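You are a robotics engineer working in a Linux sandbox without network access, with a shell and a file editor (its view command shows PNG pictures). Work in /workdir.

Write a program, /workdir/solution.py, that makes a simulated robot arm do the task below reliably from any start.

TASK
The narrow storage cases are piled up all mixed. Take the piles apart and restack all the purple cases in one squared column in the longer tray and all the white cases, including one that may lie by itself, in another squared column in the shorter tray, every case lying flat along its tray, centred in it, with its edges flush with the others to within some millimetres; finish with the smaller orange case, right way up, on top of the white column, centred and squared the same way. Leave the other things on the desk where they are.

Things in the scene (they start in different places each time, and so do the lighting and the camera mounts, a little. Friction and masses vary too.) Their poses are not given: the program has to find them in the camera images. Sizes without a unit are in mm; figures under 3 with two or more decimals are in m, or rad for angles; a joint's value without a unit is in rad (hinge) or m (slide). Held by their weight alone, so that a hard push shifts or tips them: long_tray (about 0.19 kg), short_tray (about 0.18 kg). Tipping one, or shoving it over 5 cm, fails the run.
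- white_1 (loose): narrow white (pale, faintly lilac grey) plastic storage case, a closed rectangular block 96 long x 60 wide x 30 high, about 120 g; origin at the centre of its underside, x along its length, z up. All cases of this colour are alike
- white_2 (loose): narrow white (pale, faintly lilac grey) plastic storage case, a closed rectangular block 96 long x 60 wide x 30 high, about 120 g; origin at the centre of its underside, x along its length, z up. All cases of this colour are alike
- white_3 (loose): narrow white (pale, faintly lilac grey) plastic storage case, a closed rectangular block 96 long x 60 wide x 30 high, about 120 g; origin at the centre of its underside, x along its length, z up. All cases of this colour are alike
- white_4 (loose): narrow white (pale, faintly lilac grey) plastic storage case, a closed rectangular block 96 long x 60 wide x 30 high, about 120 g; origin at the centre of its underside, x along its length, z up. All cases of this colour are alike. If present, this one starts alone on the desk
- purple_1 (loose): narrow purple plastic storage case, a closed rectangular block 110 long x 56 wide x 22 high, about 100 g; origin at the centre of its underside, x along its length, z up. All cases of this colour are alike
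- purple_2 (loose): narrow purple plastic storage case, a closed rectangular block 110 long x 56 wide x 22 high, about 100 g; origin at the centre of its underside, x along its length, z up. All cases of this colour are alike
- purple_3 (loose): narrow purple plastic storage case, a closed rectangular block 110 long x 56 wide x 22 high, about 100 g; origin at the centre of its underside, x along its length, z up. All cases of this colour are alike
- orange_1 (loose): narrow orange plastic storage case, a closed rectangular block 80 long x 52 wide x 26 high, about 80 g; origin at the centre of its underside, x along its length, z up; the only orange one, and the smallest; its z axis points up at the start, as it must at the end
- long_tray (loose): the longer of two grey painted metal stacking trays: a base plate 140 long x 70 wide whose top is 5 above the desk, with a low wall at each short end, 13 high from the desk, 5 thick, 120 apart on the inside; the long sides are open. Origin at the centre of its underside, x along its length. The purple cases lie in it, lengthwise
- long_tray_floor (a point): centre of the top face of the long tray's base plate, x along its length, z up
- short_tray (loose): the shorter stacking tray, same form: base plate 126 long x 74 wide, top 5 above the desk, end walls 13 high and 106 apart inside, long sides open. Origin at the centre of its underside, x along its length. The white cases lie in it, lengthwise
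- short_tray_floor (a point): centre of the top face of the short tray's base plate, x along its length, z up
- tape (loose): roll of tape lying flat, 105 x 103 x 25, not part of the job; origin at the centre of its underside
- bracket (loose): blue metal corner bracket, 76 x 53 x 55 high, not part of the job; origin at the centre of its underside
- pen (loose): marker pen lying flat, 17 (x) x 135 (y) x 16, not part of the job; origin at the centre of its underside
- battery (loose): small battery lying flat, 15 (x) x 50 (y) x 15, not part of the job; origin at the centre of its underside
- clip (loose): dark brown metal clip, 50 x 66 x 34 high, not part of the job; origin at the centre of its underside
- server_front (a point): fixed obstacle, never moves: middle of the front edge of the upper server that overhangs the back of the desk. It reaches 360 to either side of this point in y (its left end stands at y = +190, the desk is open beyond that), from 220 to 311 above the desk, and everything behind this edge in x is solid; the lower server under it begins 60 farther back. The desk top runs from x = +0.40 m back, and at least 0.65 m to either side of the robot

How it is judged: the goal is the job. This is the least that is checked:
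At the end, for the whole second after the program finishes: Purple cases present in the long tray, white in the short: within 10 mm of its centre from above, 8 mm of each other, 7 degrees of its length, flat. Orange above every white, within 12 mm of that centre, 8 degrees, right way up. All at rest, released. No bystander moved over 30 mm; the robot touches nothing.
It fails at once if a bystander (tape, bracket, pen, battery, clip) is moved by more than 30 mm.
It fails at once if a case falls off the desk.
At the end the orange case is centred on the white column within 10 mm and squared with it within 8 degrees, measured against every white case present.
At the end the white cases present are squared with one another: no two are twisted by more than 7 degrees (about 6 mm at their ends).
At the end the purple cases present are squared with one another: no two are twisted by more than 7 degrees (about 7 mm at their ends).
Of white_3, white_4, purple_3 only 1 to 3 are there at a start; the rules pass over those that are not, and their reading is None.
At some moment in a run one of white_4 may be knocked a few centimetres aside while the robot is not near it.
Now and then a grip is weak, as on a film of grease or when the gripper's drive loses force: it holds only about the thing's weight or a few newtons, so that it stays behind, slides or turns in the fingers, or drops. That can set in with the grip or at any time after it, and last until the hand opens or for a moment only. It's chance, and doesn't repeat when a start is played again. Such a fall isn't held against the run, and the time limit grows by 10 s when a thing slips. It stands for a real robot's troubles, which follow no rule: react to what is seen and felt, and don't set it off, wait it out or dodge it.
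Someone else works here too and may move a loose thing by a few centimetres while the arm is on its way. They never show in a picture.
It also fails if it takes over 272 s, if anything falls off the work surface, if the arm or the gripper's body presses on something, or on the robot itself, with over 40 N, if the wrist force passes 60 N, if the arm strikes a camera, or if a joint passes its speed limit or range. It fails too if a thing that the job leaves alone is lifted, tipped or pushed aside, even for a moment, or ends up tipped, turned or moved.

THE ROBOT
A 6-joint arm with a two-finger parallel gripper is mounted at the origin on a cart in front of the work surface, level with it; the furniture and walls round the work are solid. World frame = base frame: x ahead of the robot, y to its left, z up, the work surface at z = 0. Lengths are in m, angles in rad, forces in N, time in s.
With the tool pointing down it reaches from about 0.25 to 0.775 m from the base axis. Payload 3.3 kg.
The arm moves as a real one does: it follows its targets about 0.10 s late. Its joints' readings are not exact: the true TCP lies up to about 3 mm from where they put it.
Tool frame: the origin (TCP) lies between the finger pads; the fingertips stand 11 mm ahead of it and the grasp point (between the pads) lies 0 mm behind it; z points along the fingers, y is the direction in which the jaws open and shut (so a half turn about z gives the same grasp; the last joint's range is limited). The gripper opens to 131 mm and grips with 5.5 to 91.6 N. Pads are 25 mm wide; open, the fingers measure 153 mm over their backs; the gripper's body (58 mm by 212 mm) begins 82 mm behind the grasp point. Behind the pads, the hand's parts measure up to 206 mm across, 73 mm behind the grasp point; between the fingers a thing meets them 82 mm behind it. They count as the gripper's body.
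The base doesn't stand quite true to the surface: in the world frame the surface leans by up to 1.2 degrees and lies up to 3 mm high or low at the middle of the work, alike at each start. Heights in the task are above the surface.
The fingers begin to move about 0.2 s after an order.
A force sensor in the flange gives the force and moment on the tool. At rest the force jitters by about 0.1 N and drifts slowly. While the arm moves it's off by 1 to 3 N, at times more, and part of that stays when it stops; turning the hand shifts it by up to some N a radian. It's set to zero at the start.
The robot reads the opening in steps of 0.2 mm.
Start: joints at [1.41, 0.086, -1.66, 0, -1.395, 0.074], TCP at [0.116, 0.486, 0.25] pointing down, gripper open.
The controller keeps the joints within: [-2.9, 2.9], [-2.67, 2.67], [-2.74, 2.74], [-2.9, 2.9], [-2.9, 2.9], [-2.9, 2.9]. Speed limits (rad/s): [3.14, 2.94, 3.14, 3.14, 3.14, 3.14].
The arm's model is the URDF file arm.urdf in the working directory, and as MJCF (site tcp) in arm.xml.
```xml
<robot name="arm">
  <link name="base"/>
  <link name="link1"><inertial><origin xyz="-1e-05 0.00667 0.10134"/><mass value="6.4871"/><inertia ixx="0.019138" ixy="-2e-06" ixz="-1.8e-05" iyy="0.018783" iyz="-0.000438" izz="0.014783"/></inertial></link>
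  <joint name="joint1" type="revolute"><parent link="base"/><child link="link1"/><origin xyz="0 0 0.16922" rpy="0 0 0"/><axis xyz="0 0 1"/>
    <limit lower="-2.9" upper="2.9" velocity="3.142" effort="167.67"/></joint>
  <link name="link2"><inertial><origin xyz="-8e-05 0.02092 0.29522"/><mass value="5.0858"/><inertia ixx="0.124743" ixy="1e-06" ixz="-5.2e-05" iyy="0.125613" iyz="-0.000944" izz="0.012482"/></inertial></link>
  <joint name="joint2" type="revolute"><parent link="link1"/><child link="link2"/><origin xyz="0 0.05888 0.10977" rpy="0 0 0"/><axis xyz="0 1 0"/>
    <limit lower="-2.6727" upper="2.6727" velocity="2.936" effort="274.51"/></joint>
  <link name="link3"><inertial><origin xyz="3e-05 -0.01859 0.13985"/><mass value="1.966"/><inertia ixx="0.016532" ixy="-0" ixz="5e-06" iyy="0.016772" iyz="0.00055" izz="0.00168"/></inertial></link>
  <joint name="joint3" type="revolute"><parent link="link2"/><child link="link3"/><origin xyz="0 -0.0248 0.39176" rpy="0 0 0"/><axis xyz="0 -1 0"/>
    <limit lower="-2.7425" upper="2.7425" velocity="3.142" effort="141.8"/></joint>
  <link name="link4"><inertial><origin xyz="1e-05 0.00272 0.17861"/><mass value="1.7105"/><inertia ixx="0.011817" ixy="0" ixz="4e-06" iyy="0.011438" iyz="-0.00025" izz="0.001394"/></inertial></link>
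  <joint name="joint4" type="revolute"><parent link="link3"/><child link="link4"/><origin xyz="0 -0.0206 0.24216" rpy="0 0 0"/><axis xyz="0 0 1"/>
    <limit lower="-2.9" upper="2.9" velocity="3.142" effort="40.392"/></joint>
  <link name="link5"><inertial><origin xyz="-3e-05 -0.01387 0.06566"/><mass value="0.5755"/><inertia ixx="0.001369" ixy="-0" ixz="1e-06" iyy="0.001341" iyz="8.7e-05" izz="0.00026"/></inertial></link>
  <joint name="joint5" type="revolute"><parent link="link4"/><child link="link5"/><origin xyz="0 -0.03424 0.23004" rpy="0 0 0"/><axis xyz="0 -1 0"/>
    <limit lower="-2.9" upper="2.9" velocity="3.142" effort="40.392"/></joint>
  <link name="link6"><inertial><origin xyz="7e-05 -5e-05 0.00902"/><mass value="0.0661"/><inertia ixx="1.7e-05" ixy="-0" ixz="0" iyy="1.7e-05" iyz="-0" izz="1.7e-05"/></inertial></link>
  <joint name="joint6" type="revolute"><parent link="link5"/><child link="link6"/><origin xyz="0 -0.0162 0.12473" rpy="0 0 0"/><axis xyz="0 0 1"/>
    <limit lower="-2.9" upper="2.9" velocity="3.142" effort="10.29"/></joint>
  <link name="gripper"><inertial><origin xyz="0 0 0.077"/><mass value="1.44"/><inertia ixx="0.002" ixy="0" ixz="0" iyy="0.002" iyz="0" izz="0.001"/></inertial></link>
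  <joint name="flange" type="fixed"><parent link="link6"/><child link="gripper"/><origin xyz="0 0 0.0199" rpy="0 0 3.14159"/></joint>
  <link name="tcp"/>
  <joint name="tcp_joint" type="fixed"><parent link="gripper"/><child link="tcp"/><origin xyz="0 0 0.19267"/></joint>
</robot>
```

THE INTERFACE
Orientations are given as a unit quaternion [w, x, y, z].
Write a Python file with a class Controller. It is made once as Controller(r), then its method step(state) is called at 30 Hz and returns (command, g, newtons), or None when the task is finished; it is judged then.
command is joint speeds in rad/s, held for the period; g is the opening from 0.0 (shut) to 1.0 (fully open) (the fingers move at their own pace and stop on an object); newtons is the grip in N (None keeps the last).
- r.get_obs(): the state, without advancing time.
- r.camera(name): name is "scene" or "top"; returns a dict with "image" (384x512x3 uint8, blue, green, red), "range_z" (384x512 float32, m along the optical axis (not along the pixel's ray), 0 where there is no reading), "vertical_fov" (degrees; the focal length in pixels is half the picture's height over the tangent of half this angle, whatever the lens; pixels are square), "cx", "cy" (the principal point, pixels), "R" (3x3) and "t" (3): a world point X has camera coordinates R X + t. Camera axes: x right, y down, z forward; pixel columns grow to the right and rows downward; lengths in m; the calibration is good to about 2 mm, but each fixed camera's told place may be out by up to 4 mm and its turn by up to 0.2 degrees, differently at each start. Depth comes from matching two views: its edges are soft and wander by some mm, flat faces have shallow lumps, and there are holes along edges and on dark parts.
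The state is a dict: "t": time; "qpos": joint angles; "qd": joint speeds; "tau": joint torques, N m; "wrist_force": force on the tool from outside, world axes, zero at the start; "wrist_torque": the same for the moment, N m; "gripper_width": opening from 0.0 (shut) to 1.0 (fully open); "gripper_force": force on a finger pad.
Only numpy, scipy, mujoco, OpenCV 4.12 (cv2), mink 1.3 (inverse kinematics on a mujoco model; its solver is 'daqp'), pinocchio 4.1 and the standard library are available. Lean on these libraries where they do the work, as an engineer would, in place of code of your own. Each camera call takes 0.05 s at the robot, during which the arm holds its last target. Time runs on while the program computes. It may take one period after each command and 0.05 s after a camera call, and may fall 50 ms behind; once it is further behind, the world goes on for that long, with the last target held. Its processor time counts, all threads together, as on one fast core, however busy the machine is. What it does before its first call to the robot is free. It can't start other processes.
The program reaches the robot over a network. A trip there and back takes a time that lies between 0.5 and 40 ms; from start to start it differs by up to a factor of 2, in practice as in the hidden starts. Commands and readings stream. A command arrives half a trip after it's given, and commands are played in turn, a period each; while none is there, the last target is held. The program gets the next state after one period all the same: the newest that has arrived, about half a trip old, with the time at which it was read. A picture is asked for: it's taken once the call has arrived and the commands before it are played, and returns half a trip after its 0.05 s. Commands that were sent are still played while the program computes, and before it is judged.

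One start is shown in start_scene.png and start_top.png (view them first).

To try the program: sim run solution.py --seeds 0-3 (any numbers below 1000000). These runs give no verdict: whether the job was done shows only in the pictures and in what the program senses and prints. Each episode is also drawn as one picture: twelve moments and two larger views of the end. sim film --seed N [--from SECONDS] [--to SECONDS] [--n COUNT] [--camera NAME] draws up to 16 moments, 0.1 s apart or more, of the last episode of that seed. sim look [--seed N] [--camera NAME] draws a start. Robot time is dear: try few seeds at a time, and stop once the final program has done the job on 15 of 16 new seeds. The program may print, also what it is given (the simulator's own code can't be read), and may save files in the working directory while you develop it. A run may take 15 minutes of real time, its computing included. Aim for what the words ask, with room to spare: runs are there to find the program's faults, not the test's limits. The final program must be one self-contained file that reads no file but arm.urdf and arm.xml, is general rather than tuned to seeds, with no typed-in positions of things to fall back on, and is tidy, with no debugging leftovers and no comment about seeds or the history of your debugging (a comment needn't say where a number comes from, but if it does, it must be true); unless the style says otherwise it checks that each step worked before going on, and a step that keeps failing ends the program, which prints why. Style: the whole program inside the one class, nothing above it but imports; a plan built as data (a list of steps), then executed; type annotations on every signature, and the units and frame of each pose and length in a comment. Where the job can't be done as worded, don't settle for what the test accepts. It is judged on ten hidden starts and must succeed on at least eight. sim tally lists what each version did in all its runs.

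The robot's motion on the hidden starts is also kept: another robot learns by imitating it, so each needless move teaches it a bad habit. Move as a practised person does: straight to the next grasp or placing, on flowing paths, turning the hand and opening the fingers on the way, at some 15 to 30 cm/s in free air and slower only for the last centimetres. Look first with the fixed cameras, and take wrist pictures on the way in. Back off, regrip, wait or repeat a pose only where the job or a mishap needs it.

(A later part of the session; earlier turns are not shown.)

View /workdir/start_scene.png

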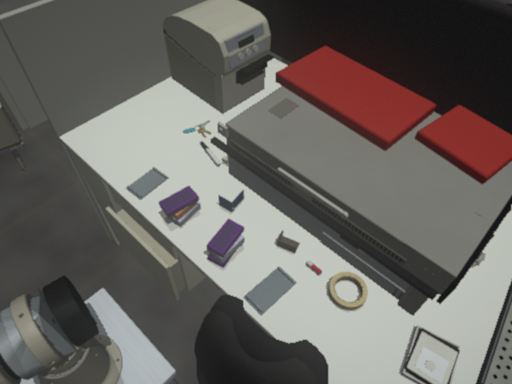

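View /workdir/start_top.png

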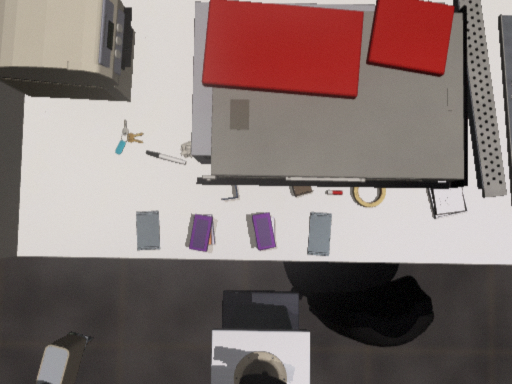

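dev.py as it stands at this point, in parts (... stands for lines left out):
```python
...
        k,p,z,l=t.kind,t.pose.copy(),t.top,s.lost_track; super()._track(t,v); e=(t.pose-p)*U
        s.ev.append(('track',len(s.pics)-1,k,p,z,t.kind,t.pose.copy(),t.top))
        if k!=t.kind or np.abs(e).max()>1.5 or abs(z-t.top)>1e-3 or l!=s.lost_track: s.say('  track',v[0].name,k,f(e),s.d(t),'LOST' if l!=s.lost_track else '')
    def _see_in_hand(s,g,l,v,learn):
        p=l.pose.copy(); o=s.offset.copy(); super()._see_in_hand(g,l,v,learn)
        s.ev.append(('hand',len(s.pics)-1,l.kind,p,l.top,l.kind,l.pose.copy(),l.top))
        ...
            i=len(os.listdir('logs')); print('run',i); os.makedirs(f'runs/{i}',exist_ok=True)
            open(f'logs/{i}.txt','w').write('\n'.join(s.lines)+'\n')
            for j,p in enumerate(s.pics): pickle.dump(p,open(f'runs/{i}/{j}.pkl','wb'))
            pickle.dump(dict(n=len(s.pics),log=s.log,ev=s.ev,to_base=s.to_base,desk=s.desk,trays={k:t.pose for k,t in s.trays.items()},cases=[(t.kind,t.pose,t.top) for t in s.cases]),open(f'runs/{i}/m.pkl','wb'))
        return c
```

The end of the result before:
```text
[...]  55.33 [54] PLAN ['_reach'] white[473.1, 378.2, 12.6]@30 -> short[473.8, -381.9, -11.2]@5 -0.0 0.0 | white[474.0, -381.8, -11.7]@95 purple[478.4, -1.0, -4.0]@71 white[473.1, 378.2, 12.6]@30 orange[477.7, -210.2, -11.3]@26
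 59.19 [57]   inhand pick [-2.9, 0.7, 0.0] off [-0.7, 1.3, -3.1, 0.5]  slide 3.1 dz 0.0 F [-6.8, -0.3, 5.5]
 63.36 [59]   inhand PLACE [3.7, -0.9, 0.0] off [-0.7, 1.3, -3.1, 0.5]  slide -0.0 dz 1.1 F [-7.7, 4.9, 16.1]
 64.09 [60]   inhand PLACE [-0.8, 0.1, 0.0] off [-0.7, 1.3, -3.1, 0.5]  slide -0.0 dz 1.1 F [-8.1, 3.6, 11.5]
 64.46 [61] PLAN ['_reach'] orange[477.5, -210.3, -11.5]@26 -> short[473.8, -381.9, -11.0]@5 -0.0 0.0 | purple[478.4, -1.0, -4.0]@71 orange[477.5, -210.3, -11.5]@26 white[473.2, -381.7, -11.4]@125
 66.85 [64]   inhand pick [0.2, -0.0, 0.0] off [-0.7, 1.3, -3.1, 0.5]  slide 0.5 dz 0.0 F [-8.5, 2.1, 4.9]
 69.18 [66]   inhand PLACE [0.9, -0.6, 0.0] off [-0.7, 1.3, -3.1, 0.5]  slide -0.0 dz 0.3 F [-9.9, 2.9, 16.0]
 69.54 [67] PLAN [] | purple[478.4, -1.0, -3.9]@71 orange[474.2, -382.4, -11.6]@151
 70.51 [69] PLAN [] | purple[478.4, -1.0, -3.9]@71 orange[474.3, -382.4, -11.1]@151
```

```bash
cd /workdir; cat > rv.py <<'E'
from off import *
import sys
def load(i):
    m=pickle.load(open(f'runs/{i}/m.pkl','rb')); c=Controller(None); c.to_base=m['to_base']; c.trays={k:c.Thing(k,p,.005) for k,p in m['trays'].items()}
    def V(j):
        n,t,s=pickle.load(open(f'runs/{i}/{j%m["n"]}.pkl','rb')); return c._view(n,s)
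    return m,c,V
def crop(v,p,k=5,r=32):
    q=v.project@np.r_[p,1]; q=q[:2]/q[2]
    return cv2.resize(cv2.getRectSubPix(v.image,(2*r,2*r),tuple(np.round(q).astype(float))),None,fx=k,fy=k,interpolation=cv2.INTER_CUBIC)
def grid(L,n):
    L=L+[L[0]*0]*(-len(L)%n); return np.vstack([np.hstack(L[i:i+n]) for i in range(0,len(L),n)])
def lab(I,s): cv2.putText(I,s,(2,12),0,.42,(0,0,255),1); return I
if __name__=='__main__':
    m,c,V=load(int(sys.argv[1])); L=[]
    for e in m['ev']:
        if e[0]=='hand':
            t=c.Thing(e[5],e[6],e[7]); L.append(lab(draw(c,V(e[1]),t),str(e[1])))
    cv2.imwrite('a.png',cv2.resize(grid(L,5),None,fx=1.4,fy=1.4))
E
python rv.py 0; python - <<'E'
from rv import *
m,c,V=load(0)
cv2.imwrite('b.png',grid([lab(crop(V(j),[.474,-.382,.06],r=40),str(j)) for j in(35,36,37,38,39,40,47,48)]+[lab(crop(V(6),[.47,.38,.07],r=40),'6'),lab(crop(V(45),[.478,0,.07],r=40),'45')],4))
E
```

View /workdir/a.png

View /workdir/b.png

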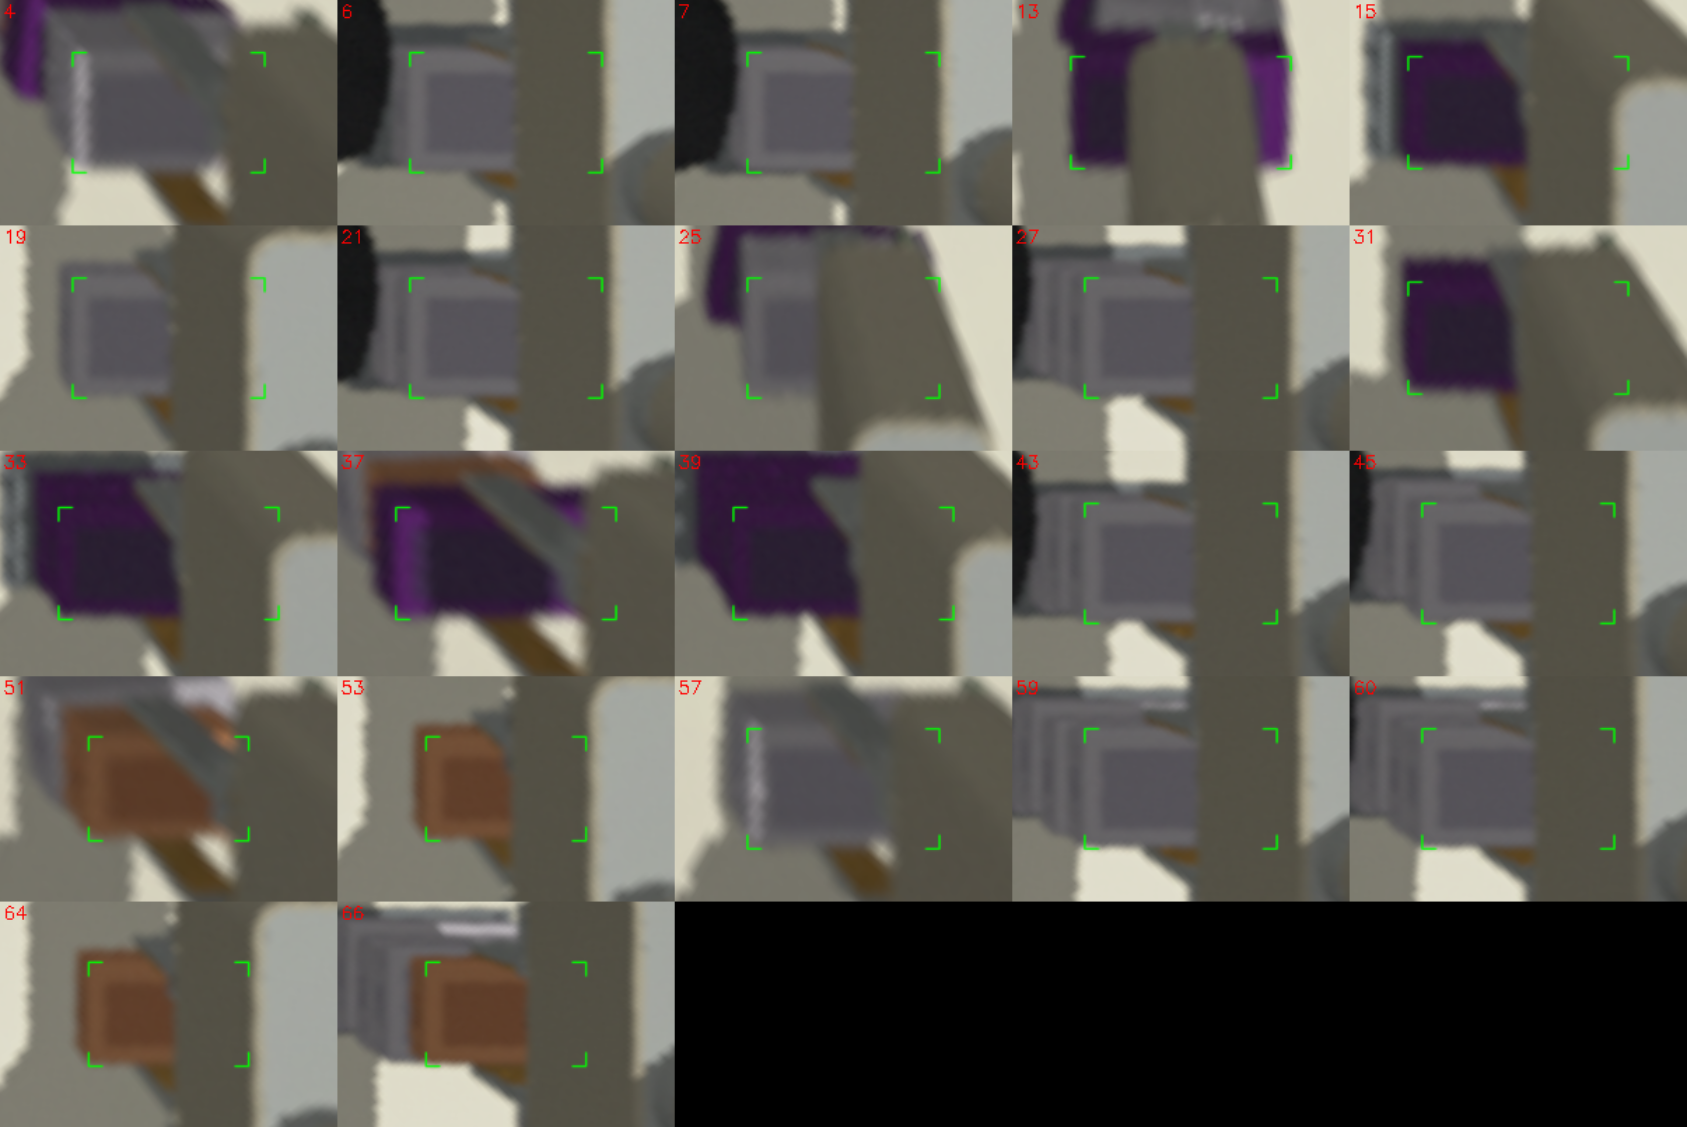

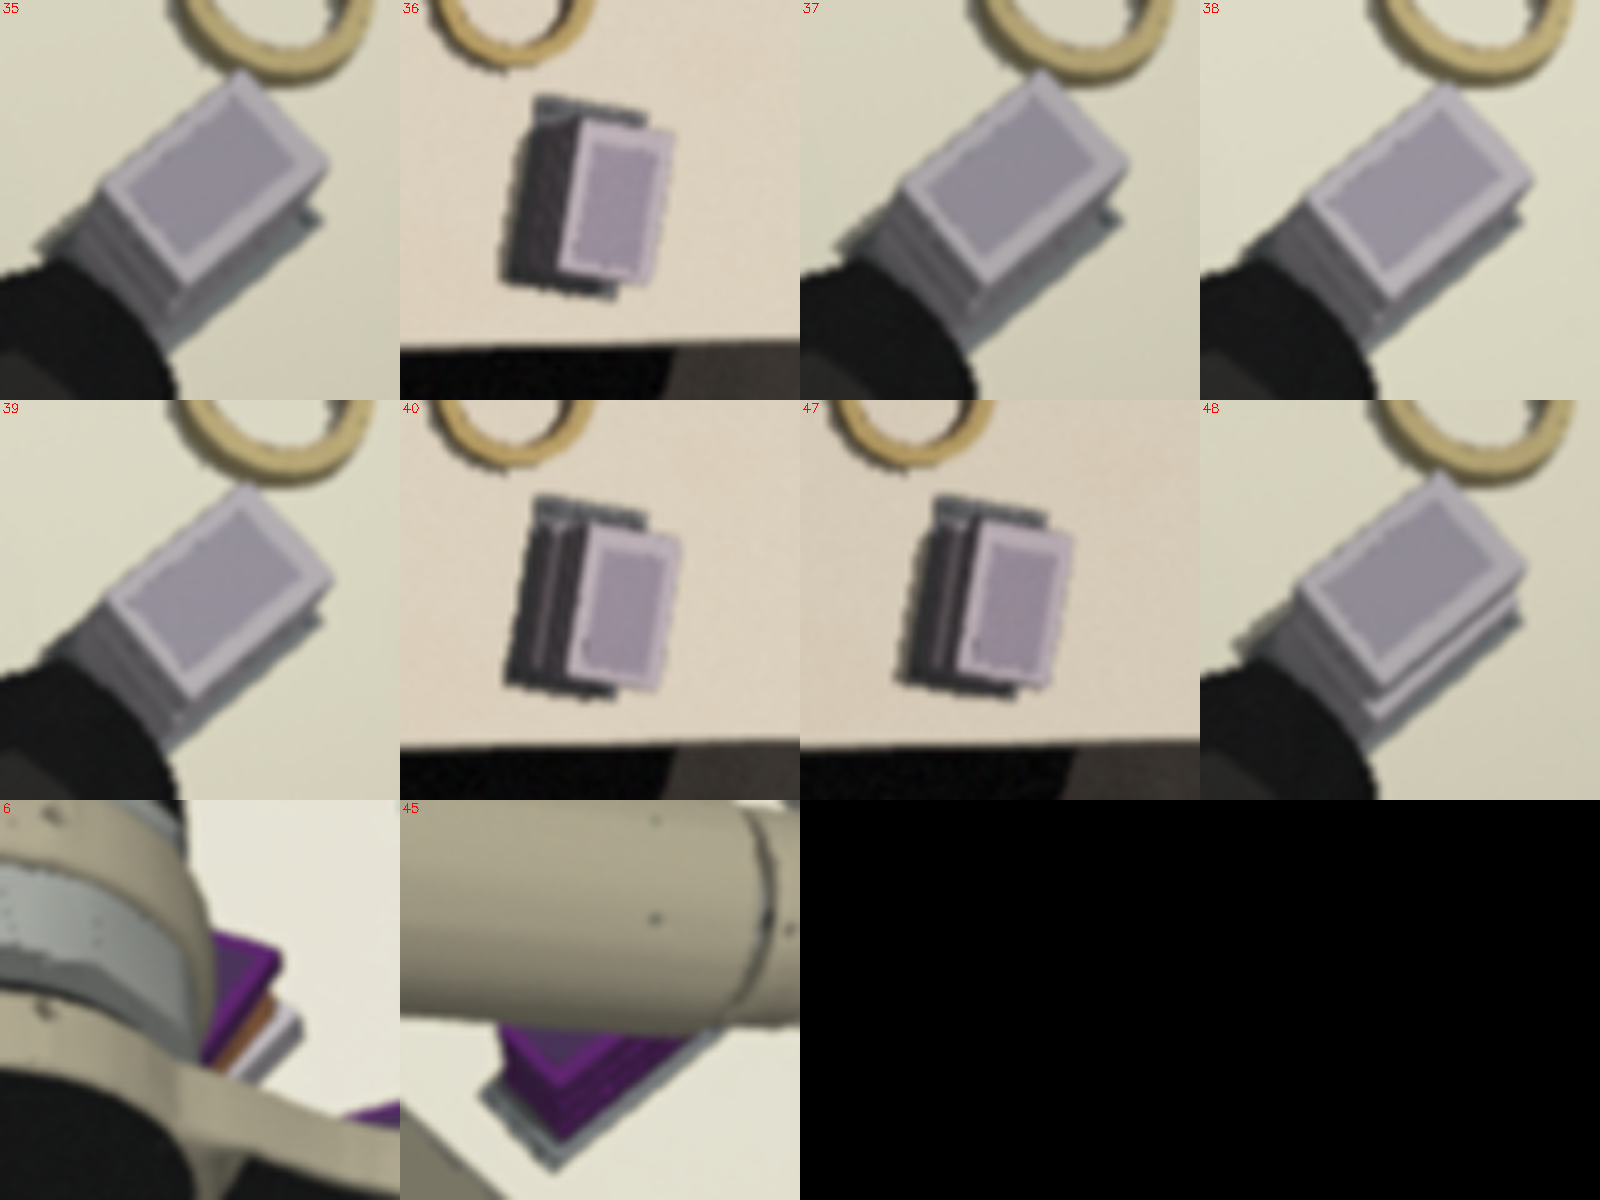

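```bash
cd /workdir; python - <<'E'
from ed import *
rep("0.28, 0.012, 0.8","0.28, 0.009, 0.8")
between("        # Arm-frame xy minus desk-frame xy is","        self.server_x = np.inf",'''        # Kalman filter. Arm-frame xy minus desk-frame xy is offset[:4].reshape(2, 2) @ [1, y];
        # offset[4] is the slide of the current grasp.
        self.offset = np.zeros(5)
        self.offset_cov = np.diag([0.003, 0.003, 0.004, 0.005, 0.0]) ** 2
''')
rep("self.offset = 0.4 * shift","self.offset[:4] = 0.4 * shift")
rep("self.offset.reshape(2, 2) @ [1.0, at.pose[1]]","self.offset[:4].reshape(2, 2) @ [1.0, at.pose[1]]")
between("    def _see_in_hand(","    # ------------------------------------------------------------------ motion",'''    def _learn_offset(self, xy: np.ndarray, hand: np.ndarray, direction: np.ndarray, variance: float) -> bool:
        """Kalman update from a gripped case seen at xy, along one direction; returns whether it was plausible."""
        row = direction @ np.c_[np.kron(np.eye(2), [1.0, xy[1]]), self._axes(hand[3])[0]]
        surprise = direction @ (hand[:2] - xy) - row @ self.offset
        variance += row @ self.offset_cov @ row
        if surprise ** 2 > 11 * variance:
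            return False
        gain = self.offset_cov @ row / variance
        self.offset += gain * surprise
        self.offset_cov -= np.outer(gain, row @ self.offset_cov)
        return True

    def _forget_slide(self) -> None:
        self.offset_cov[4] = self.offset_cov[:, 4] = 0.0
        self.offset_cov[4, 4] = 0.02 ** 2

    def _pose_in_hand(self, grasp: Grasp, hand: np.ndarray) -> np.ndarray:
        """The pose of the gripped case for a hand pose."""
        xy = hand[:2] - self.offset[:4].reshape(2, 2) @ [1.0, hand[1]] - self.offset[4] * self._axes(hand[3])[0]
        return np.r_[xy, hand[3] - grasp.turn]

    def _see_in_hand(self, grasp: Grasp, top: float, views: list[View]) -> np.ndarray:
        """The pose of the gripped case, at rest with its lid at a height.

        The jaws centre the case, so seeing it there also shows the cameras' offset from the arm.
        """
        hand = self._measured_hand()
        fit = self._locate(self.Thing(grasp.case.kind, self._pose_in_hand(grasp, hand), top), views, 0.014, 0.0)
        if fit.pose is not None:
            spread = np.linalg.inv(fit.info)[:2, :2] + 0.0007 ** 2 * np.eye(2)
            along, across = self._axes(hand[3])
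            if (self._learn_offset(fit.pose[:2], hand, across, across @ spread @ across)
                    and not self._learn_offset(fit.pose[:2], hand, along, along @ spread @ along) and self.held):
                self._forget_slide()
                self._learn_offset(fit.pose[:2], hand, along, along @ spread @ along)
        grasp.slide = self.offset[4]
        return self._pose_in_hand(grasp, hand)

''')
between("        self._see_in_hand(grasp, case, self._look","        self.held = grasp",'''        hand = self._measured_hand()
        grasp.rise, self.offset[4] = hand[2] - self._bottom(case), grasp.slide
        self._forget_slide()
        self._learn_offset(case.pose[:2], hand, self._axes(hand[3])[0], 0.0007 ** 2)
        self._see_in_hand(grasp, case.top, self._look(("scene",), skip=case))
        self.offset_cov[4, 4] += 0.0005 ** 2
        self.cases.remove(case)
        if self._bottom(case) > 0.015:
            pose = self._tray_under(case).pose if case.on_good_column else case.pose
            self.cases.append(self.Thing(None, pose.copy(), self._bottom(case), on_good_column=case.on_good_column,
                                         readings={"case above": [self._bottom(case)]}))
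''')
between("            lying = replace(target","            up = np.array",'''            views = self._look(("scene",), skip=self._support(step.site, grasp.case))
            pose = self._see_in_hand(grasp, target.top + (early if early > 0.004 else 0.0), views)
            shift = np.r_[target.pose[:2] - pose[:2], 0.0, 0.0]
            if np.linalg.norm(shift) < 0.003 or step.site.kind is None or not tries_left:
                break
''')
rep("self.Thing(target.kind, lying.pose, target.top)","self.Thing(target.kind, pose, target.top, on_good_column=step.site.kind is not None)")
rep("  # of top, by their source\n","  # of top, by their source\n        on_good_column: bool = False  # put on a column that was square at the time\n")
rep("self._tray_under(case).pose if case.on_good_column else case.pose","(self._tray_under(case) or case).pose")
rep("self.Thing(None, site.pose, self._bottom(case))","self.Thing(None, site.pose, self._bottom(case), on_good_column=case.on_good_column)")
rep("return self._only(kind, case.top - tray.top)\n","return case.on_good_column and self._only(kind, case.top - tray.top)\n")
rep('''                rank = 0 if self._tray_under(case) else 2 if case.kind == "orange" else 1
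''','''                lone = any(np.linalg.norm(case.pose[:2] - xy) < 0.08 for xy in self.lone_cases)
                rank = 0 if self._tray_under(case) else 4 if case.kind == "orange" else 3 if lone else 1
''')
rep("rank, site = 3, self._bare_spot(grasp)","rank, site = 0 if self._tray_under(case) else 2, self._bare_spot(grasp)")
rep("        self._survey([top, scene])\n","        self._survey([top, scene])\n        self.lone_cases = [case.pose[:2] for case in self.cases if self._bottom(case) < 0.012]\n")
rep("        self.held: Controller.Grasp | None = None\n","        self.lone_cases: list[np.ndarray] = []  # desk-frame xy of the cases that started by themselves\n        self.held: Controller.Grasp | None = None\n")
rep("            self.lost_track |= not fit.hidden and thing in self.cases\n","            self.lost_track |= thing in self.cases and self._lid_shares(thing, thing.pose, views)[1] > 0.12\n")
between("        if is_case:\n            half = np.round","        return self.Fit(pose, info)",'''        if is_case:
            level, lower = self._lid_shares(thing, pose, views)
            if level < 0.12 or lower > 0.15 * level:
                return self.Fit()
''')
rep("    def _identify(",'''    def _lid_shares(self, case: Thing, pose: np.ndarray, views: list[View]) -> tuple[float, float]:
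        """For a case at a pose: the shares of its lid where the depth agrees, and where it shows something lower."""
        half = np.round((np.array(self.SIZE[case.kind][:2]) / 2 - 0.009) / 0.003).astype(int)
        rise = np.array([self._patch(view, view.height, pose, case.top, half, 0.003) for view in views]) - case.top
        return (np.abs(rise) < 0.008).any(axis=0).mean(), (rise < -0.012).any(axis=0).mean()

    def _identify(''')
rep("        return np.c_[axis, sign, along, is_panel, offset, strength][seen]",'''        light = colour[:, 2:-2].mean(axis=2) + 5
        seen &= (is_panel == 0) | (light.max(axis=1) < 1.4 * light.min(axis=1))  # else a shadow's edge crosses it
        return np.c_[axis, sign, along, is_panel, offset, strength][seen]''')
between("    def _see_in_hand(s","    def step",'''    def _see_in_hand(s,g,top,v):
        p=s._pose_in_hand(g,s._measured_hand()); o=s.offset.copy(); q=super()._see_in_hand(g,top,v)
        s.ev.append(('hand',len(s.pics)-1,g.case.kind,p,top,g.case.kind,q,top))
        s.say('  inhand','PLACE' if s.held else 'pick',f((q-p)*U),'off',f(s.offset*1e3),'NOFIT' if (o==s.offset).all() else '','dz',f((s._measured_hand()[2]-top+s.SIZE[g.case.kind][2]-g.rise)*1e3),'F',f(s.state['wrist_force'])); return q
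''','/workdir/dev.py')
E
sim run dev.py --seeds 2-5; for i in 1 2 3 4; do echo == $i; cut -c1-150 logs/$i.txt; done
```

```text
seed 2: ran (64.53 s, 0.37 s of it while the program computed)
  peaks (forces smoothed over 0.04 s; joint_speed as a share of its limit): {'wrist_N': 21.69, 'joint_speed': 0.28}; upsets: ['short_tray was moved 19 mm at 3.3 s', 'white_4 knocked at 46.7 s']
  printed:
    17.4 s: the purple case slipped out of the hand
    47.1 s: the short tray is not ready any more
    50.3 s: the place for the white case has changed
    Done: purple on top at 49 mm, 0.9 mm and 0.0 degrees off its tray
    Done: orange on top at 121 mm, 1.7 mm and 1.8 degrees off its tray
    run 4
seed 3: ran (50.95 s, 0.22 s of it while the program computed)
  peaks (forces smoothed over 0.04 s; joint_speed as a share of its limit): {'wrist_N': 21.2, 'joint_speed': 0.36}; upsets: ['short_tray was moved 25 mm at 1.6 s']
  printed:
    Done: purple on top at 71 mm, 2.8 mm and 0.8 degrees off its tray
    Done: orange on top at 91 mm, 1.6 mm and 0.6 degrees off its tray
    run 1
seed 4: ran (69.73 s, 0.2 s of it while the program computed)
  peaks (forces smoothed over 0.04 s; joint_speed as a share of its limit): {'wrist_N': 19.65, 'joint_speed': 0.23}
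  printed:
    17.4 s: the short tray is not ready any more
    Done: purple on top at 71 mm, 1.7 mm and 0.3 degrees off its tray
    Done: orange on top at 151 mm, 2.8 mm and 0.6 degrees off its tray
    run 3
seed 5: ran (63.87 s, 0.25 s of it while the program computed)
  peaks (forces smoothed over 0.04 s; joint_speed as a share of its limit): {'wrist_N': 24.04, 'joint_speed': 0.27}; upsets: ['white_4 knocked at 22.1 s']
  printed:
    19.2 s: the purple case slipped out of the hand
    Done: purple on top at 71 mm, 2.3 mm and 0.3 degrees off its tray
    Done: orange on top at 121 mm, 0.8 mm and 1.3 degrees off its tray
    run 2
seed 2 drawn, picture: /workdir/pics/film_19_2.png
seed 3 drawn, picture: /workdir/pics/film_19_3.png
seed 4 drawn, picture: /workdir/pics/film_19_4.png
seed 5 drawn, picture: /workdir/pics/film_19_5.png
4 run
== 1
  0.00 [1]   track top long [1.3, 7.8, 0.2] long[458.8, 380.8, -10.0]@5 
  0.00 [1]   track top short [1.1, 6.4, 0.1] short[462.4, 196.0, 3.9]@5 
  0.00 [1] PLAN ['_reach'] purple[469.7, 3.6, -20.7]@78 -> long[458.8, 380.8, -10.0]@5 0.0 0.0 | purple[469.7, 3.6, -20.7]@78 purple[471.5, -383.0, -1
  3.01 [2]   track scene short [-11.8, 21.4, 0.2] short[450.6, 217.4, 4.2]@5 
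  4.17 [4]   inhand pick [-0.1, -0.0, 0.0] off [-0.6, 0.3, -2.1, -2.3, 0.6]  dz 0.0 F [-0.7, -1.9, 3.3]
  5.84 [5]   track scene None [0.7, -1.4, 2.9] orange[470.3, 2.1, -17.7]@56 
  6.87 [6]   inhand PLACE [0.0, -1.3, 0.0] off [-0.9, 0.2, -1.8, 0.3, 1.0]  dz 1.0 F [-2.1, -3.9, 17.4]
  7.23 [7] PLAN ['_reach'] purple[471.5, -383.0, -18.7]@74 -> long[459.0, 381.1, -10.0]@5 0.0 0.0 | purple[471.5, -383.0, -18.7]@74 orange[470.2, 2.4,
 11.43 [10]   inhand pick [0.2, 0.5, 0.0] off [-0.8, 0.4, -2.0, 1.0, 0.3]  dz 0.0 F [-0.1, -1.9, 4.5]
 14.50 [11]   track scene None [2.2, 1.3, 10.4] white[473.7, -381.7, -8.3]@52 
 15.43 [12]   inhand PLACE [-2.2, 0.2, 0.0] off [-1.0, 2.7, -1.8, 0.6, 1.8]  dz 2.1 F [-0.9, -4.8, 15.2]
 15.80 [13] PLAN ['_reach'] white[473.7, -381.8, -8.5]@52 -> short[449.8, 217.6, 4.0]@5 0.0 0.0 | orange[470.2, 2.4, -17.7]@56 white[473.7, -381.8, -8
 20.00 [16]   inhand pick [-0.2, 0.2, 0.0] off [-0.8, 2.8, -1.9, 0.7, 0.5]  dz 0.0 F [0.0, -1.6, 3.9]
 22.56 [17]   track scene None [2.1, 0.4, 2.4] purple[475.6, -381.5, -6.0]@22 
 23.66 [18]   inhand PLACE [0.1, 0.3, 0.0] off [-0.1, 2.7, -2.1, 0.6, -0.2]  dz 1.6 F [-1.2, -4.0, 20.5]
 24.02 [19] PLAN ['_reach'] purple[475.4, -381.4, -5.9]@22 -> long[459.1, 381.0, -10.2]@5 -0.0 0.0 | orange[470.2, 2.4, -17.8]@56 purple[457.3, 382.5,
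 27.76 [22]   inhand pick [0.0, 0.0, 0.0] off [-0.1, 2.7, -2.1, 0.6, 0.6] NOFIT dz 0.0 F [-0.4, -2.9, 3.7]
 31.86 [24]   inhand PLACE [-0.6, -0.0, 0.0] off [-0.0, 3.1, -2.1, 0.8, 0.9]  dz 2.2 F [-1.5, -5.0, 14.8]
 32.23 [25] PLAN ['_reach'] orange[470.1, 2.4, -17.8]@56 -> None[454.7, -160.0, 4.0]@0 0.0 0.0 | orange[470.1, 2.4, -17.8]@56 white[450.7, 218.5, 4.0]
 35.08 [28]   inhand pick [0.0, 0.0, 0.0] off [-0.0, 3.1, -2.1, 0.8, 0.6] NOFIT dz 0.0 F [-0.9, -2.3, 5.5]
 36.08 [29]   track scene None [-0.6, 4.0, 10.6] white[469.6, 6.6, -7.1]@30 
 37.28 [30]   inhand PLACE [-0.1, 0.0, 0.0] off [0.1, 3.1, -2.1, 0.8, 0.6]  dz -0.6 F [-1.2, -0.4, 18.1]
 37.65 [31] PLAN ['_reach'] white[469.9, 6.4, -7.6]@30 -> short[450.4, 217.7, 4.0]@5 0.0 0.0 | white[450.7, 218.5, 4.2]@35 purple[457.6, 383.5, -9.9]@
 39.82 [34]   inhand pick [-0.1, 0.1, 0.0] off [0.1, 3.1, -2.2, 0.9, 0.8]  dz 0.0 F [-0.9, -2.7, 7.4]
 42.05 [36]   inhand PLACE [0.3, 0.2, 0.0] off [0.5, 3.0, -2.3, 0.8, 0.1]  dz 0.6 F [-1.4, -5.8, 19.4]
 42.42 [37] PLAN ['_reach'] orange[455.4, -160.9, 3.7]@26 -> short[450.7, 218.0, 4.3]@5 -0.0 0.0 | purple[457.7, 383.4, -9.6]@71 orange[455.4, -160.9,
 45.27 [40]   inhand pick [-0.1, -0.0, 0.0] off [0.5, 3.0, -2.3, 0.8, 0.8]  dz 0.0 F [0.0, -1.4, 5.0]
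 48.04 [42]   inhand PLACE [0.0, 0.0, 0.0] off [0.5, 3.0, -2.3, 0.8, 0.8] NOFIT dz 1.1 F [-1.7, -3.9, 18.2]
 48.41 [43] PLAN [] | purple[457.7, 383.4, -9.3]@71 orange[452.3, 218.6, 3.8]@91
 49.38 [45] PLAN [] | purple[457.7, 383.3, -9.4]@71 orange[452.3, 218.6, 3.8]@91
== 2
  0.00 [1]   track top long [1.9, -0.3, 0.2] long[461.6, 192.6, 3.0]@5 
  0.00 [1]   track top short [2.6, -0.4, 0.3] short[471.3, -0.2, 11.2]@5 
  0.00 [1] PLAN ['_reach'] purple[478.7, -373.8, -10.9]@74 -> long[461.6, 192.6, 3.0]@5 -0.0 0.0 | purple[478.7, -373.8, -10.9]@74 white[467.7, -195.4
  5.35 [4]   inhand pick [0.5, 2.4, 0.0] off [-1.5, 0.2, -1.7, 1.1, 0.3]  dz 0.0 F [5.1, -1.6, 3.0]
  7.68 [5]   track scene None [1.1, -4.4, 0.3] white[479.8, -378.3, -10.6]@52 
  8.75 [6]   inhand PLACE [-1.8, -0.9, 0.0] off [-1.6, 2.8, -1.1, 2.0, 1.7]  dz 0.6 F [1.7, -3.8, 23.7]
  9.12 [7] PLAN ['_reach'] white[479.8, -378.2, -10.4]@52 -> short[471.4, -0.3, 11.1]@5 -0.0 0.0 | white[467.6, -195.4, -5.1]@30 white[479.8, -378.2, 
 12.32 [9]   track top purple [1.5, -0.7, 0.1] purple[462.3, 191.0, 2.8]@27 
 12.65 [10]   inhand pick [-0.0, 0.2, 0.0] off [-1.6, 2.9, -1.1, 2.4, 0.6]  dz 0.0 F [4.5, -1.8, 3.3]
 14.35 [11]   track scene None [0.8, 3.9, 7.6] purple[480.6, -374.4, -2.9]@22 
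 15.42 [12]   inhand PLACE [-0.5, 0.2, 0.0] off [-0.9, 3.5, -1.3, 2.3, 0.4]  dz 0.4 F [-0.4, 1.3, 24.6]
 15.78 [13] PLAN ['_reach'] purple[480.6, -374.1, -2.7]@22 -> long[461.9, 192.6, 2.6]@5 0.0 0.0 | white[467.6, -195.3, -5.0]@30 purple[461.5, 191.2, 2
 18.65 [16]   inhand pick [0.0, 0.0, 0.0] off [-0.9, 3.5, -1.3, 2.3, 0.5] NOFIT dz 0.0 F [3.8, -1.1, 6.3]
 19.22 [16] PLAN ['_stand_back_and_survey'] | white[467.6, -195.3, -5.1]@30 purple[461.8, 191.2, 2.7]@27 white[471.5, 0.0, 11.0]@35
 22.08 [18] PLAN ['_reach'] white[478.6, 377.0, 11.7]@108 -> short[471.4, -0.2, 11.0]@5 -0.0 0.0 | white[478.6, 377.0, 11.7]@108 white[471.4, 0.0, 11.
 24.88 [21]   inhand pick [-0.7, 0.4, 0.0] off [-0.9, 3.6, -1.5, 1.5, 0.9]  dz 0.0 F [4.5, -1.6, 2.1]
 26.53 [22]   track scene None [-3.7, 4.5, 5.4] purple[474.9, 381.5, 17.0]@78 
 27.67 [23]   inhand PLACE [-0.7, -0.1, 0.0] off [-1.1, 2.9, -1.5, 1.3, 1.8]  dz -0.6 F [0.2, 2.3, 20.4]
 28.03 [24] PLAN ['_reach'] purple[479.9, -371.1, -2.7]@22 -> long[462.3, 192.4, 2.6]@5 0.0 0.0 | purple[461.2, 191.3, 2.8]@27 purple[479.9, -371.1, -
 30.90 [27]   inhand pick [0.0, 0.0, 0.0] off [-1.1, 2.9, -1.5, 1.3, 0.6] NOFIT dz 0.0 F [4.3, -0.9, 6.1]
 35.40 [29]   inhand PLACE [-0.3, -0.1, 0.0] off [-0.9, 3.2, -1.4, 1.5, 0.7]  dz -7.5 F [0.2, -1.7, 20.1]
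 35.77 [30] PLAN ['_reach'] purple[476.4, 380.8, 16.6]@78 -> long[462.2, 192.5, 2.5]@5 -0.0 0.0 | purple[476.4, 380.8, 16.6]@78 white[470.5, 0.0, 10.9
 38.00 [33]   inhand pick [-0.4, -0.0, 0.0] off [-0.8, 3.2, -1.5, 1.5, 0.9]  dz 0.0 F [4.6, -2.0, 3.7]
 39.03 [34]   track scene None [3.3, 1.7, 1.2] orange[479.4, 382.6, 17.8]@56 
 40.17 [35]   inhand PLACE [-0.4, -0.1, 0.0] off [-0.6, 3.1, -1.4, 1.5, 1.1]  dz -0.3 F [0.8, -1.1, 18.7]
 40.53 [36] PLAN ['_reach'] orange[480.1, 381.5, 16.0]@56 -> None[466.5, -350.0, 11.2]@0 0.0 0.0 | white[470.5, -0.0, 10.9]@65 orange[480.1, 381.5, 16
 41.57 [37]   track scene orange [-0.7, 0.6, 1.5] orange[479.4, 382.2, 17.5]@56 
 42.73 [39]   inhand pick [-0.1, 0.1, 0.0] off [-0.4, 3.2, -1.5, 1.4, 0.4]  dz 0.0 F [2.2, -1.9, 5.9]
 47.20 [41]   track scene None [0.1, 4.8, -6.9] white[479.5, 386.9, 10.6]@30 
 47.20 [41]   inhand PLACE [0.0, 0.0, 0.0] off [-0.4, 3.2, -1.5, 1.4, 0.4] NOFIT dz -1.0 F [2.6, 2.9, 14.9]
 47.30 [42]   track top white [1.8, -1.3, -0.2] white[481.3, 385.6, 10.4]@30 
 47.57 [42] PLAN ['_reach'] white[481.3, 385.6, 10.4]@30 -> short[471.2, 0.1, 11.2]@5 -0.0 0.0 | white[470.5, -0.0, 10.9]@65 purple[462.5, 191.2, 3.0]
 51.93 [45]   inhand pick [-0.1, 0.0, 0.0] off [-0.5, 3.2, -1.5, 1.3, 0.8]  dz 0.0 F [3.1, -1.8, 5.1]
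 55.00 [47]   inhand PLACE [-0.5, -0.0, 0.0] off [-0.2, 2.8, -1.5, 1.4, 1.1]  dz -0.6 F [0.5, 1.7, 16.5]
 55.37 [48] PLAN ['_reach'] orange[466.0, -349.4, 10.8]@26 -> short[471.2, 0.3, 11.4]@5 -0.0 0.0 | purple[462.4, 191.2, 2.9]@71 orange[466.0, -349.4, 
 58.23 [51]   inhand pick [0.0, 0.0, 0.0] off [-0.2, 2.8, -1.5, 1.4, 0.2] NOFIT dz 0.0 F [3.8, -0.4, 6.7]
 60.96 [53]   inhand PLACE [0.3, 0.0, 0.0] off [-0.3, 2.7, -1.5, 1.3, 0.1]  dz 0.5 F [1.1, -1.7, 18.1]
 61.33 [54] PLAN [] | purple[462.4, 191.2, 2.9]@71 orange[471.6, 0.1, 10.4]@121
 62.29 [56] PLAN [] | purple[462.4, 191.3, 2.9]@71 orange[471.7, -0.2, 10.1]@121
== 3
  0.00 [1]   track top long [1.6, -3.0, -0.4] long[462.4, -186.5, -2.6]@5 
  0.00 [1] PLAN ['_reach'] white[470.3, 191.5, -17.6]@108 -> short[474.8, 380.3, 2.4]@5 0.0 0.0 | white[470.3, 191.5, -17.6]@108 purple[478.4, -372.5,
  3.77 [4]   inhand pick [0.0, 0.0, 0.0] off [-0.3, 1.7, 0.7, -1.8, 0.5] NOFIT dz 0.0 F [2.4, 7.1, 5.6]
  4.84 [5]   track scene None [-3.0, -3.9, 5.9] purple[467.3, 187.5, -11.5]@78 
  5.78 [6]   inhand PLACE [-1.5, -2.9, 0.0] off [0.0, 2.8, 3.3, -1.1, 1.3]  dz 0.0 F [-1.8, 4.6, 15.2]
  6.15 [7] PLAN ['_reach'] purple[467.8, 187.4, -11.4]@78 -> long[462.3, -186.5, -2.6]@5 0.0 0.0 | purple[478.5, -372.5, -17.7]@74 white[473.7, 1.1, -
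  7.25 [8]   track scene white [1.0, 3.9, -0.3] white[475.9, 382.3, 2.1]@35 
  8.39 [10]   inhand pick [0.3, 1.8, 0.0] off [-2.0, 2.8, 1.2, 2.2, 2.2]  dz 0.0 F [2.0, 7.5, 0.5]
 10.06 [11]   track scene None [-5.6, 1.6, -0.9] orange[461.9, 189.0, -12.2]@56 
 11.19 [12]   inhand PLACE [0.4, 1.9, 0.0] off [-1.4, 3.5, -0.0, 5.8, 1.3]  dz -0.5 F [-0.2, 8.6, 18.8]
 11.57 [13] PLAN ['_reach'] purple[478.5, -372.5, -17.7]@74 -> long[462.4, -186.5, -2.5]@5 -0.0 0.0 | purple[478.5, -372.5, -17.7]@74 white[473.6, 1.1
 13.84 [16]   inhand pick [-0.3, -1.3, 0.0] off [-0.0, 2.9, 0.3, 4.2, -0.7]  dz 0.0 F [2.2, 7.4, 4.6]
 14.88 [17]   track scene None [3.2, -2.6, 8.2] white[481.7, -375.1, -9.5]@52 
 15.98 [18]   inhand PLACE [-0.1, 0.3, 0.0] off [0.6, 3.0, 0.1, 4.6, -1.2]  dz 0.1 F [-0.9, 9.5, 19.2]
 16.35 [19] PLAN ['_reach'] white[481.8, -375.1, -9.6]@52 -> short[475.0, 379.9, 2.2]@5 -0.0 0.0 | white[473.6, 1.1, -0.4]@30 white[476.7, 381.7, 1.5]
 17.38 [20]   track scene white [0.0, -6.9, -4.7] white[476.8, 374.8, -3.2]@35 
 17.38 [20] PLAN ['_reach'] white[476.8, 374.8, -3.2]@35 -> short[475.0, 379.9, 2.2]@5 0.0 0.0 | white[473.6, 1.1, -0.4]@30 white[476.8, 374.8, -3.2]@
 20.26 [21]   track scene white [-1.3, 6.9, 5.1] white[475.5, 381.7, 1.9]@35 
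 21.43 [23]   inhand pick [0.2, 0.8, 0.0] off [0.9, 3.2, -0.2, 3.3, 0.0]  dz 0.0 F [-0.5, 5.9, 4.2]
 22.20 [25]   inhand PLACE [0.1, 0.5, 0.0] off [1.2, 3.3, -0.4, 2.6, -0.4]  dz -0.0 F [-0.4, 5.6, 17.4]
 22.54 [26] PLAN ['_reach'] white[481.8, -375.1, -9.6]@52 -> short[475.1, 380.5, 2.2]@5 -0.0 0.0 | white[473.7, 1.1, -0.4]@30 orange[462.0, 189.0, -12
 26.48 [28]   track top white [1.8, 0.5, 0.5] white[477.1, 383.5, 2.9]@35 
 26.82 [29]   inhand pick [0.0, 0.1, 0.0] off [1.2, 3.4, -0.5, 2.7, 0.5]  dz 0.0 F [0.6, 7.5, 5.0]
 29.92 [30]   track scene None [-5.1, 0.5, 0.3] purple[476.7, -374.5, -9.3]@22 
 30.95 [31]   inhand PLACE [-0.6, 0.3, 0.0] off [1.5, 4.0, -0.6, 2.2, 0.6]  dz 0.8 F [-0.6, 4.6, 14.7]
 31.32 [32] PLAN ['_reach'] purple[476.5, -374.6, -9.6]@22 -> long[462.5, -186.6, -2.3]@5 -0.0 0.0 | white[473.6, 1.1, -0.4]@30 orange[462.0, 189.0, -
 35.53 [35]   inhand pick [0.0, -0.0, 0.0] off [1.5, 4.0, -0.6, 2.2, 0.6]  dz 0.0 F [0.9, 6.9, 5.9]
 37.74 [37]   inhand PLACE [-0.3, 0.1, 0.0] off [1.7, 4.1, -0.7, 2.3, 0.7]  dz 0.1 F [-1.1, 7.9, 18.5]
 38.11 [38] PLAN ['_reach'] orange[462.0, 189.0, -12.2]@56 -> None[468.9, -350.0, 2.1]@0 -0.0 0.0 | white[473.6, 1.0, -0.5]@30 orange[462.0, 189.0, -1
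 40.95 [41]   inhand pick [-0.1, -0.1, 0.0] off [2.1, 4.2, -0.7, 2.4, 0.3]  dz 0.0 F [1.5, 5.8, 5.6]
 44.69 [43]   inhand PLACE [0.2, 0.2, 0.0] off [2.5, 4.3, -0.7, 2.7, -0.2]  dz -0.6 F [1.0, 8.9, 12.9]
 44.79 [44]   track top None [6.0, -0.8, 0.7] white[468.0, 188.4, -11.9]@30 
 45.06 [44] PLAN ['_reach'] white[468.0, 188.4, -11.9]@30 -> short[475.0, 380.0, 2.0]@5 0.0 0.0 | white[473.7, 1.0, -0.4]@30 white[476.5, 383.7, 1.9]@
 48.73 [47]   inhand pick [-0.0, 0.0, 0.0] off [2.4, 4.3, -0.7, 2.6, 0.8]  dz 0.0 F [1.7, 6.4, 6.4]
 51.01 [49]   inhand PLACE [0.2, 0.2, 0.0] off [2.6, 4.2, -0.8, 2.4, 0.5]  dz 0.2 F [0.3, 4.9, 12.5]
 51.35 [50] PLAN ['_reach'] white[473.7, 1.1, -0.4]@30 -> short[474.9, 380.6, 2.3]@5 0.0 0.0 | white[473.7, 1.1, -0.4]@30 purple[463.4, -185.3, -2.1]@
 54.28 [53]   inhand pick [-0.2, 0.1, 0.0] off [2.8, 4.2, -0.9, 2.4, 0.7]  dz 0.0 F [0.2, 7.0, 7.8]
 57.12 [55]   inhand PLACE [0.2, 0.1, 0.0] off [2.8, 4.1, -0.9, 2.3, 0.5]  dz 0.5 F [-0.4, 4.8, 12.0]
 57.47 [56] PLAN ['_reach'] orange[469.0, -349.5, 1.8]@26 -> short[474.9, 380.7, 2.3]@5 -0.0 0.0 | purple[463.4, -185.3, -2.1]@71 orange[469.0, -349.5
 61.67 [59]   inhand pick [0.1, 0.0, 0.0] off [3.0, 4.1, -1.0, 2.4, 0.3]  dz 0.0 F [0.5, 6.4, 6.1]
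 66.78 [61]   inhand PLACE [0.0, 0.0, 0.0] off [3.0, 4.1, -1.0, 2.4, 0.3] NOFIT dz -8.2 F [1.0, 6.3, 2.1]
 67.15 [62] PLAN [] | purple[463.4, -185.3, -2.1]@71 orange[476.6, 382.2, 2.1]@151
 68.15 [64] PLAN [] | purple[463.4, -185.3, -2.1]@71 orange[477.3, 382.6, 1.8]@151
== 4
  0.00 [1]   track top long [-7.4, 2.1, 0.0] long[462.6, -185.4, 3.0]@5 
  0.00 [1]   track top short [-7.4, 1.3, 0.1] short[458.9, 3.4, -7.2]@5 
  0.00 [1] PLAN ['_reach'] purple[471.6, 198.1, -10.9]@78 -> long[462.6, -185.4, 3.0]@5 -0.0 0.0 | purple[471.6, 198.1, -10.9]@78 white[477.5, -374.5,
  3.44 [3]   track top short [16.6, -9.0, -0.4] short[475.6, -5.3, -7.9]@5 
  3.77 [4]   inhand pick [0.2, 0.7, 0.0] off [2.9, 0.3, -1.1, 2.7, 0.3]  dz 0.0 F [-3.3, -0.9, 7.1]
  5.52 [5]   track scene None [0.7, -1.9, 9.8] orange[472.3, 196.2, -1.0]@56 
  7.38 [6]   inhand PLACE [1.3, 3.1, 0.0] off [4.1, 2.5, -3.0, 8.2, -1.8]  dz -7.4 F [-3.7, -0.8, 17.1]
  8.22 [7]   inhand PLACE [0.3, 0.3, 0.0] off [4.2, 3.0, -3.2, 8.6, -2.1]  dz -7.3 F [-3.1, -1.0, 7.5]
  8.58 [8] PLAN ['_reach'] white[477.5, -374.5, -10.3]@52 -> short[476.2, -5.5, -7.4]@5 0.0 0.0 | white[477.5, -374.5, -10.3]@52 white[458.9, 378.4, -
  9.68 [9]   track scene purple [1.1, -14.4, 0.2] purple[463.9, -199.3, 3.2]@27 
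  9.68 [9]   track scene long [2.0, -17.9, 1.5] long[464.8, -203.3, 4.5]@5 
 10.52 [10]   track top long [-1.0, 2.1, -0.9] long[463.9, -201.2, 3.7]@5 
 10.85 [11]   inhand pick [0.1, -0.1, 0.0] off [4.3, 3.0, -3.2, 8.6, 0.4]  dz 0.0 F [-2.4, -0.8, 4.4]
 12.48 [12]   track scene None [-1.6, 1.4, -2.4] purple[476.0, -373.1, -12.8]@22 
 13.65 [13]   inhand PLACE [0.2, 0.1, 0.0] off [4.2, 2.7, -3.3, 8.4, 0.4]  dz -0.7 F [-5.7, 0.4, 21.7]
 14.03 [14] PLAN ['_reach'] purple[475.9, -373.4, -12.7]@22 -> long[463.4, -200.9, 3.3]@5 -0.0 0.0 | white[459.0, 378.4, -9.9]@30 orange[472.3, 196.4,
 16.86 [17]   inhand pick [0.0, 0.0, 0.0] off [4.2, 2.7, -3.3, 8.4, 0.6] NOFIT dz 0.0 F [-3.3, -1.4, 5.1]
 17.43 [17] PLAN ['_stand_back_and_survey'] | white[458.9, 378.4, -10.0]@30 orange[472.3, 196.5, -0.0]@56 purple[463.5, -199.4, 3.3]@27 white[476.6, -
 20.32 [19] PLAN ['_reach'] purple[473.6, -366.8, -12.5]@22 -> long[463.8, -201.1, 3.3]@5 0.0 0.0 | orange[472.1, 196.4, -0.4]@56 white[476.5, -5.4, -
 23.94 [22]   inhand pick [0.0, 0.0, 0.0] off [4.2, 2.7, -3.3, 8.4, 0.6] NOFIT dz 0.0 F [-3.5, -1.4, 6.8]
 26.15 [24]   inhand PLACE [0.3, 0.1, 0.0] off [4.2, 2.6, -3.4, 8.5, 0.2]  dz -0.3 F [-3.8, 1.0, 18.6]
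 26.52 [25] PLAN ['_reach'] orange[472.1, 196.4, -0.1]@56 -> None[470.2, -360.0, -7.1]@0 0.0 0.0 | orange[472.1, 196.4, -0.1]@56 white[476.5, -5.4, -7
 29.42 [28]   inhand pick [-0.0, 0.0, 0.0] off [4.2, 2.6, -3.4, 8.4, 0.7]  dz 0.0 F [-2.7, -1.7, 1.2]
 32.88 [30]   inhand PLACE [0.3, -0.1, 0.0] off [4.3, 2.8, -3.4, 8.3, 0.4]  dz 0.9 F [-5.1, 2.1, 16.6]
 32.98 [31]   track top None [-5.5, -1.7, -11.4] white[466.8, 194.6, -11.6]@30 
 33.23 [31] PLAN ['_reach'] white[466.8, 194.6, -11.6]@30 -> short[476.3, -4.6, -7.2]@5 0.0 0.0 | white[476.5, -5.4, -7.2]@35 white[458.8, 378.5, -10.
 36.79 [34]   inhand pick [0.1, -0.2, 0.0] off [4.6, 2.9, -3.3, 8.6, 0.1]  dz 0.0 F [-3.5, -0.3, 6.4]
 38.96 [36]   inhand PLACE [-0.0, 0.0, 0.0] off [4.6, 2.9, -3.3, 8.6, 0.2]  dz 0.3 F [-5.5, 0.2, 20.8]
 39.33 [37] PLAN ['_reach'] white[459.0, 378.4, -9.8]@30 -> short[476.4, -4.4, -7.1]@5 0.0 0.0 | white[459.0, 378.4, -9.8]@30 purple[464.4, -200.4, 3.
 42.26 [40]   inhand pick [0.3, 0.1, 0.0] off [4.5, 2.8, -3.4, 8.3, 0.0]  dz 0.0 F [-4.1, -1.5, 5.4]
 45.10 [42]   inhand PLACE [-0.2, -0.1, 0.0] off [4.6, 2.6, -3.3, 8.4, 0.1]  dz 0.7 F [-6.2, 0.3, 19.9]
 45.47 [43] PLAN ['_reach'] orange[470.8, -360.7, -7.7]@26 -> short[476.6, -4.3, -6.8]@5 0.0 0.0 | purple[464.3, -200.5, 3.3]@49 orange[470.8, -360.7,
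 47.13 [44]   track scene white [37.3, -27.1, 1.2] white[514.2, -32.1, -5.7]@95 
 47.13 [44] PLAN ['_reach'] white[514.2, -32.1, -5.7]@95 -> short[476.7, -4.2, -6.7]@5 -0.0 0.0 | purple[464.4, -200.4, 3.3]@49 orange[470.8, -360.7, 
 49.70 [47]   inhand pick [0.1, 0.0, 0.0] off [4.6, 2.6, -3.3, 8.4, 0.6]  dz 0.0 F [-2.8, -1.1, -0.5]
 50.27 [48] PLAN ['_carry'] white[514.4, -32.1, -5.6]@95 -> None[490.7, 160.0, -6.4]@0 -0.0 0.0005832246376735125 | purple[464.4, -200.4, 3.3]@49 oran
 52.41 [50]   track scene None [-23.9, 24.7, -2.8] white[490.5, -7.5, -8.3]@65 
 52.41 [50]   inhand PLACE [0.0, 0.1, 0.0] off [4.6, 2.6, -3.3, 8.3, 0.5]  dz -0.4 F [-6.5, -0.0, 20.2]
 52.51 [51]   track top white [-14.5, 2.2, 1.5] white[475.9, -5.2, -6.9]@65 
 52.77 [51] PLAN ['_reach'] white[491.4, 160.3, -6.3]@30 -> short[476.6, -4.1, -7.0]@5 -0.0 0.0 | purple[464.4, -200.4, 3.3]@49 orange[470.9, -360.7, 
 53.41 [54]   inhand pick [0.0, 0.0, 0.0] off [4.6, 2.6, -3.3, 8.2, 0.2]  dz 0.0 F [-3.1, -2.5, 5.0]
 55.54 [56]   inhand PLACE [0.1, -0.0, 0.0] off [4.6, 2.6, -3.3, 8.2, 0.1]  dz 0.3 F [-5.6, -0.2, 19.5]
 55.91 [57] PLAN ['_reach'] orange[470.9, -360.7, -7.7]@26 -> short[476.8, -4.1, -7.0]@5 0.0 0.0 | purple[464.3, -200.5, 3.3]@49 orange[470.9, -360.7,
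 58.75 [60]   inhand pick [0.1, -0.1, 0.0] off [4.7, 2.6, -3.3, 8.2, 0.4]  dz 0.0 F [-2.8, -1.2, 4.8]
 61.62 [62]   inhand PLACE [-0.1, -0.0, 0.0] off [4.7, 2.7, -3.3, 8.2, 0.5]  dz -0.6 F [-5.5, -0.8, 14.7]
 61.98 [63] PLAN [] | purple[464.3, -200.4, 3.2]@49 orange[477.0, -4.8, -7.2]@121
 62.95 [65] PLAN [] | purple[464.2, -200.4, 3.2]@49 orange[476.7, -5.8, -8.5]@121
```

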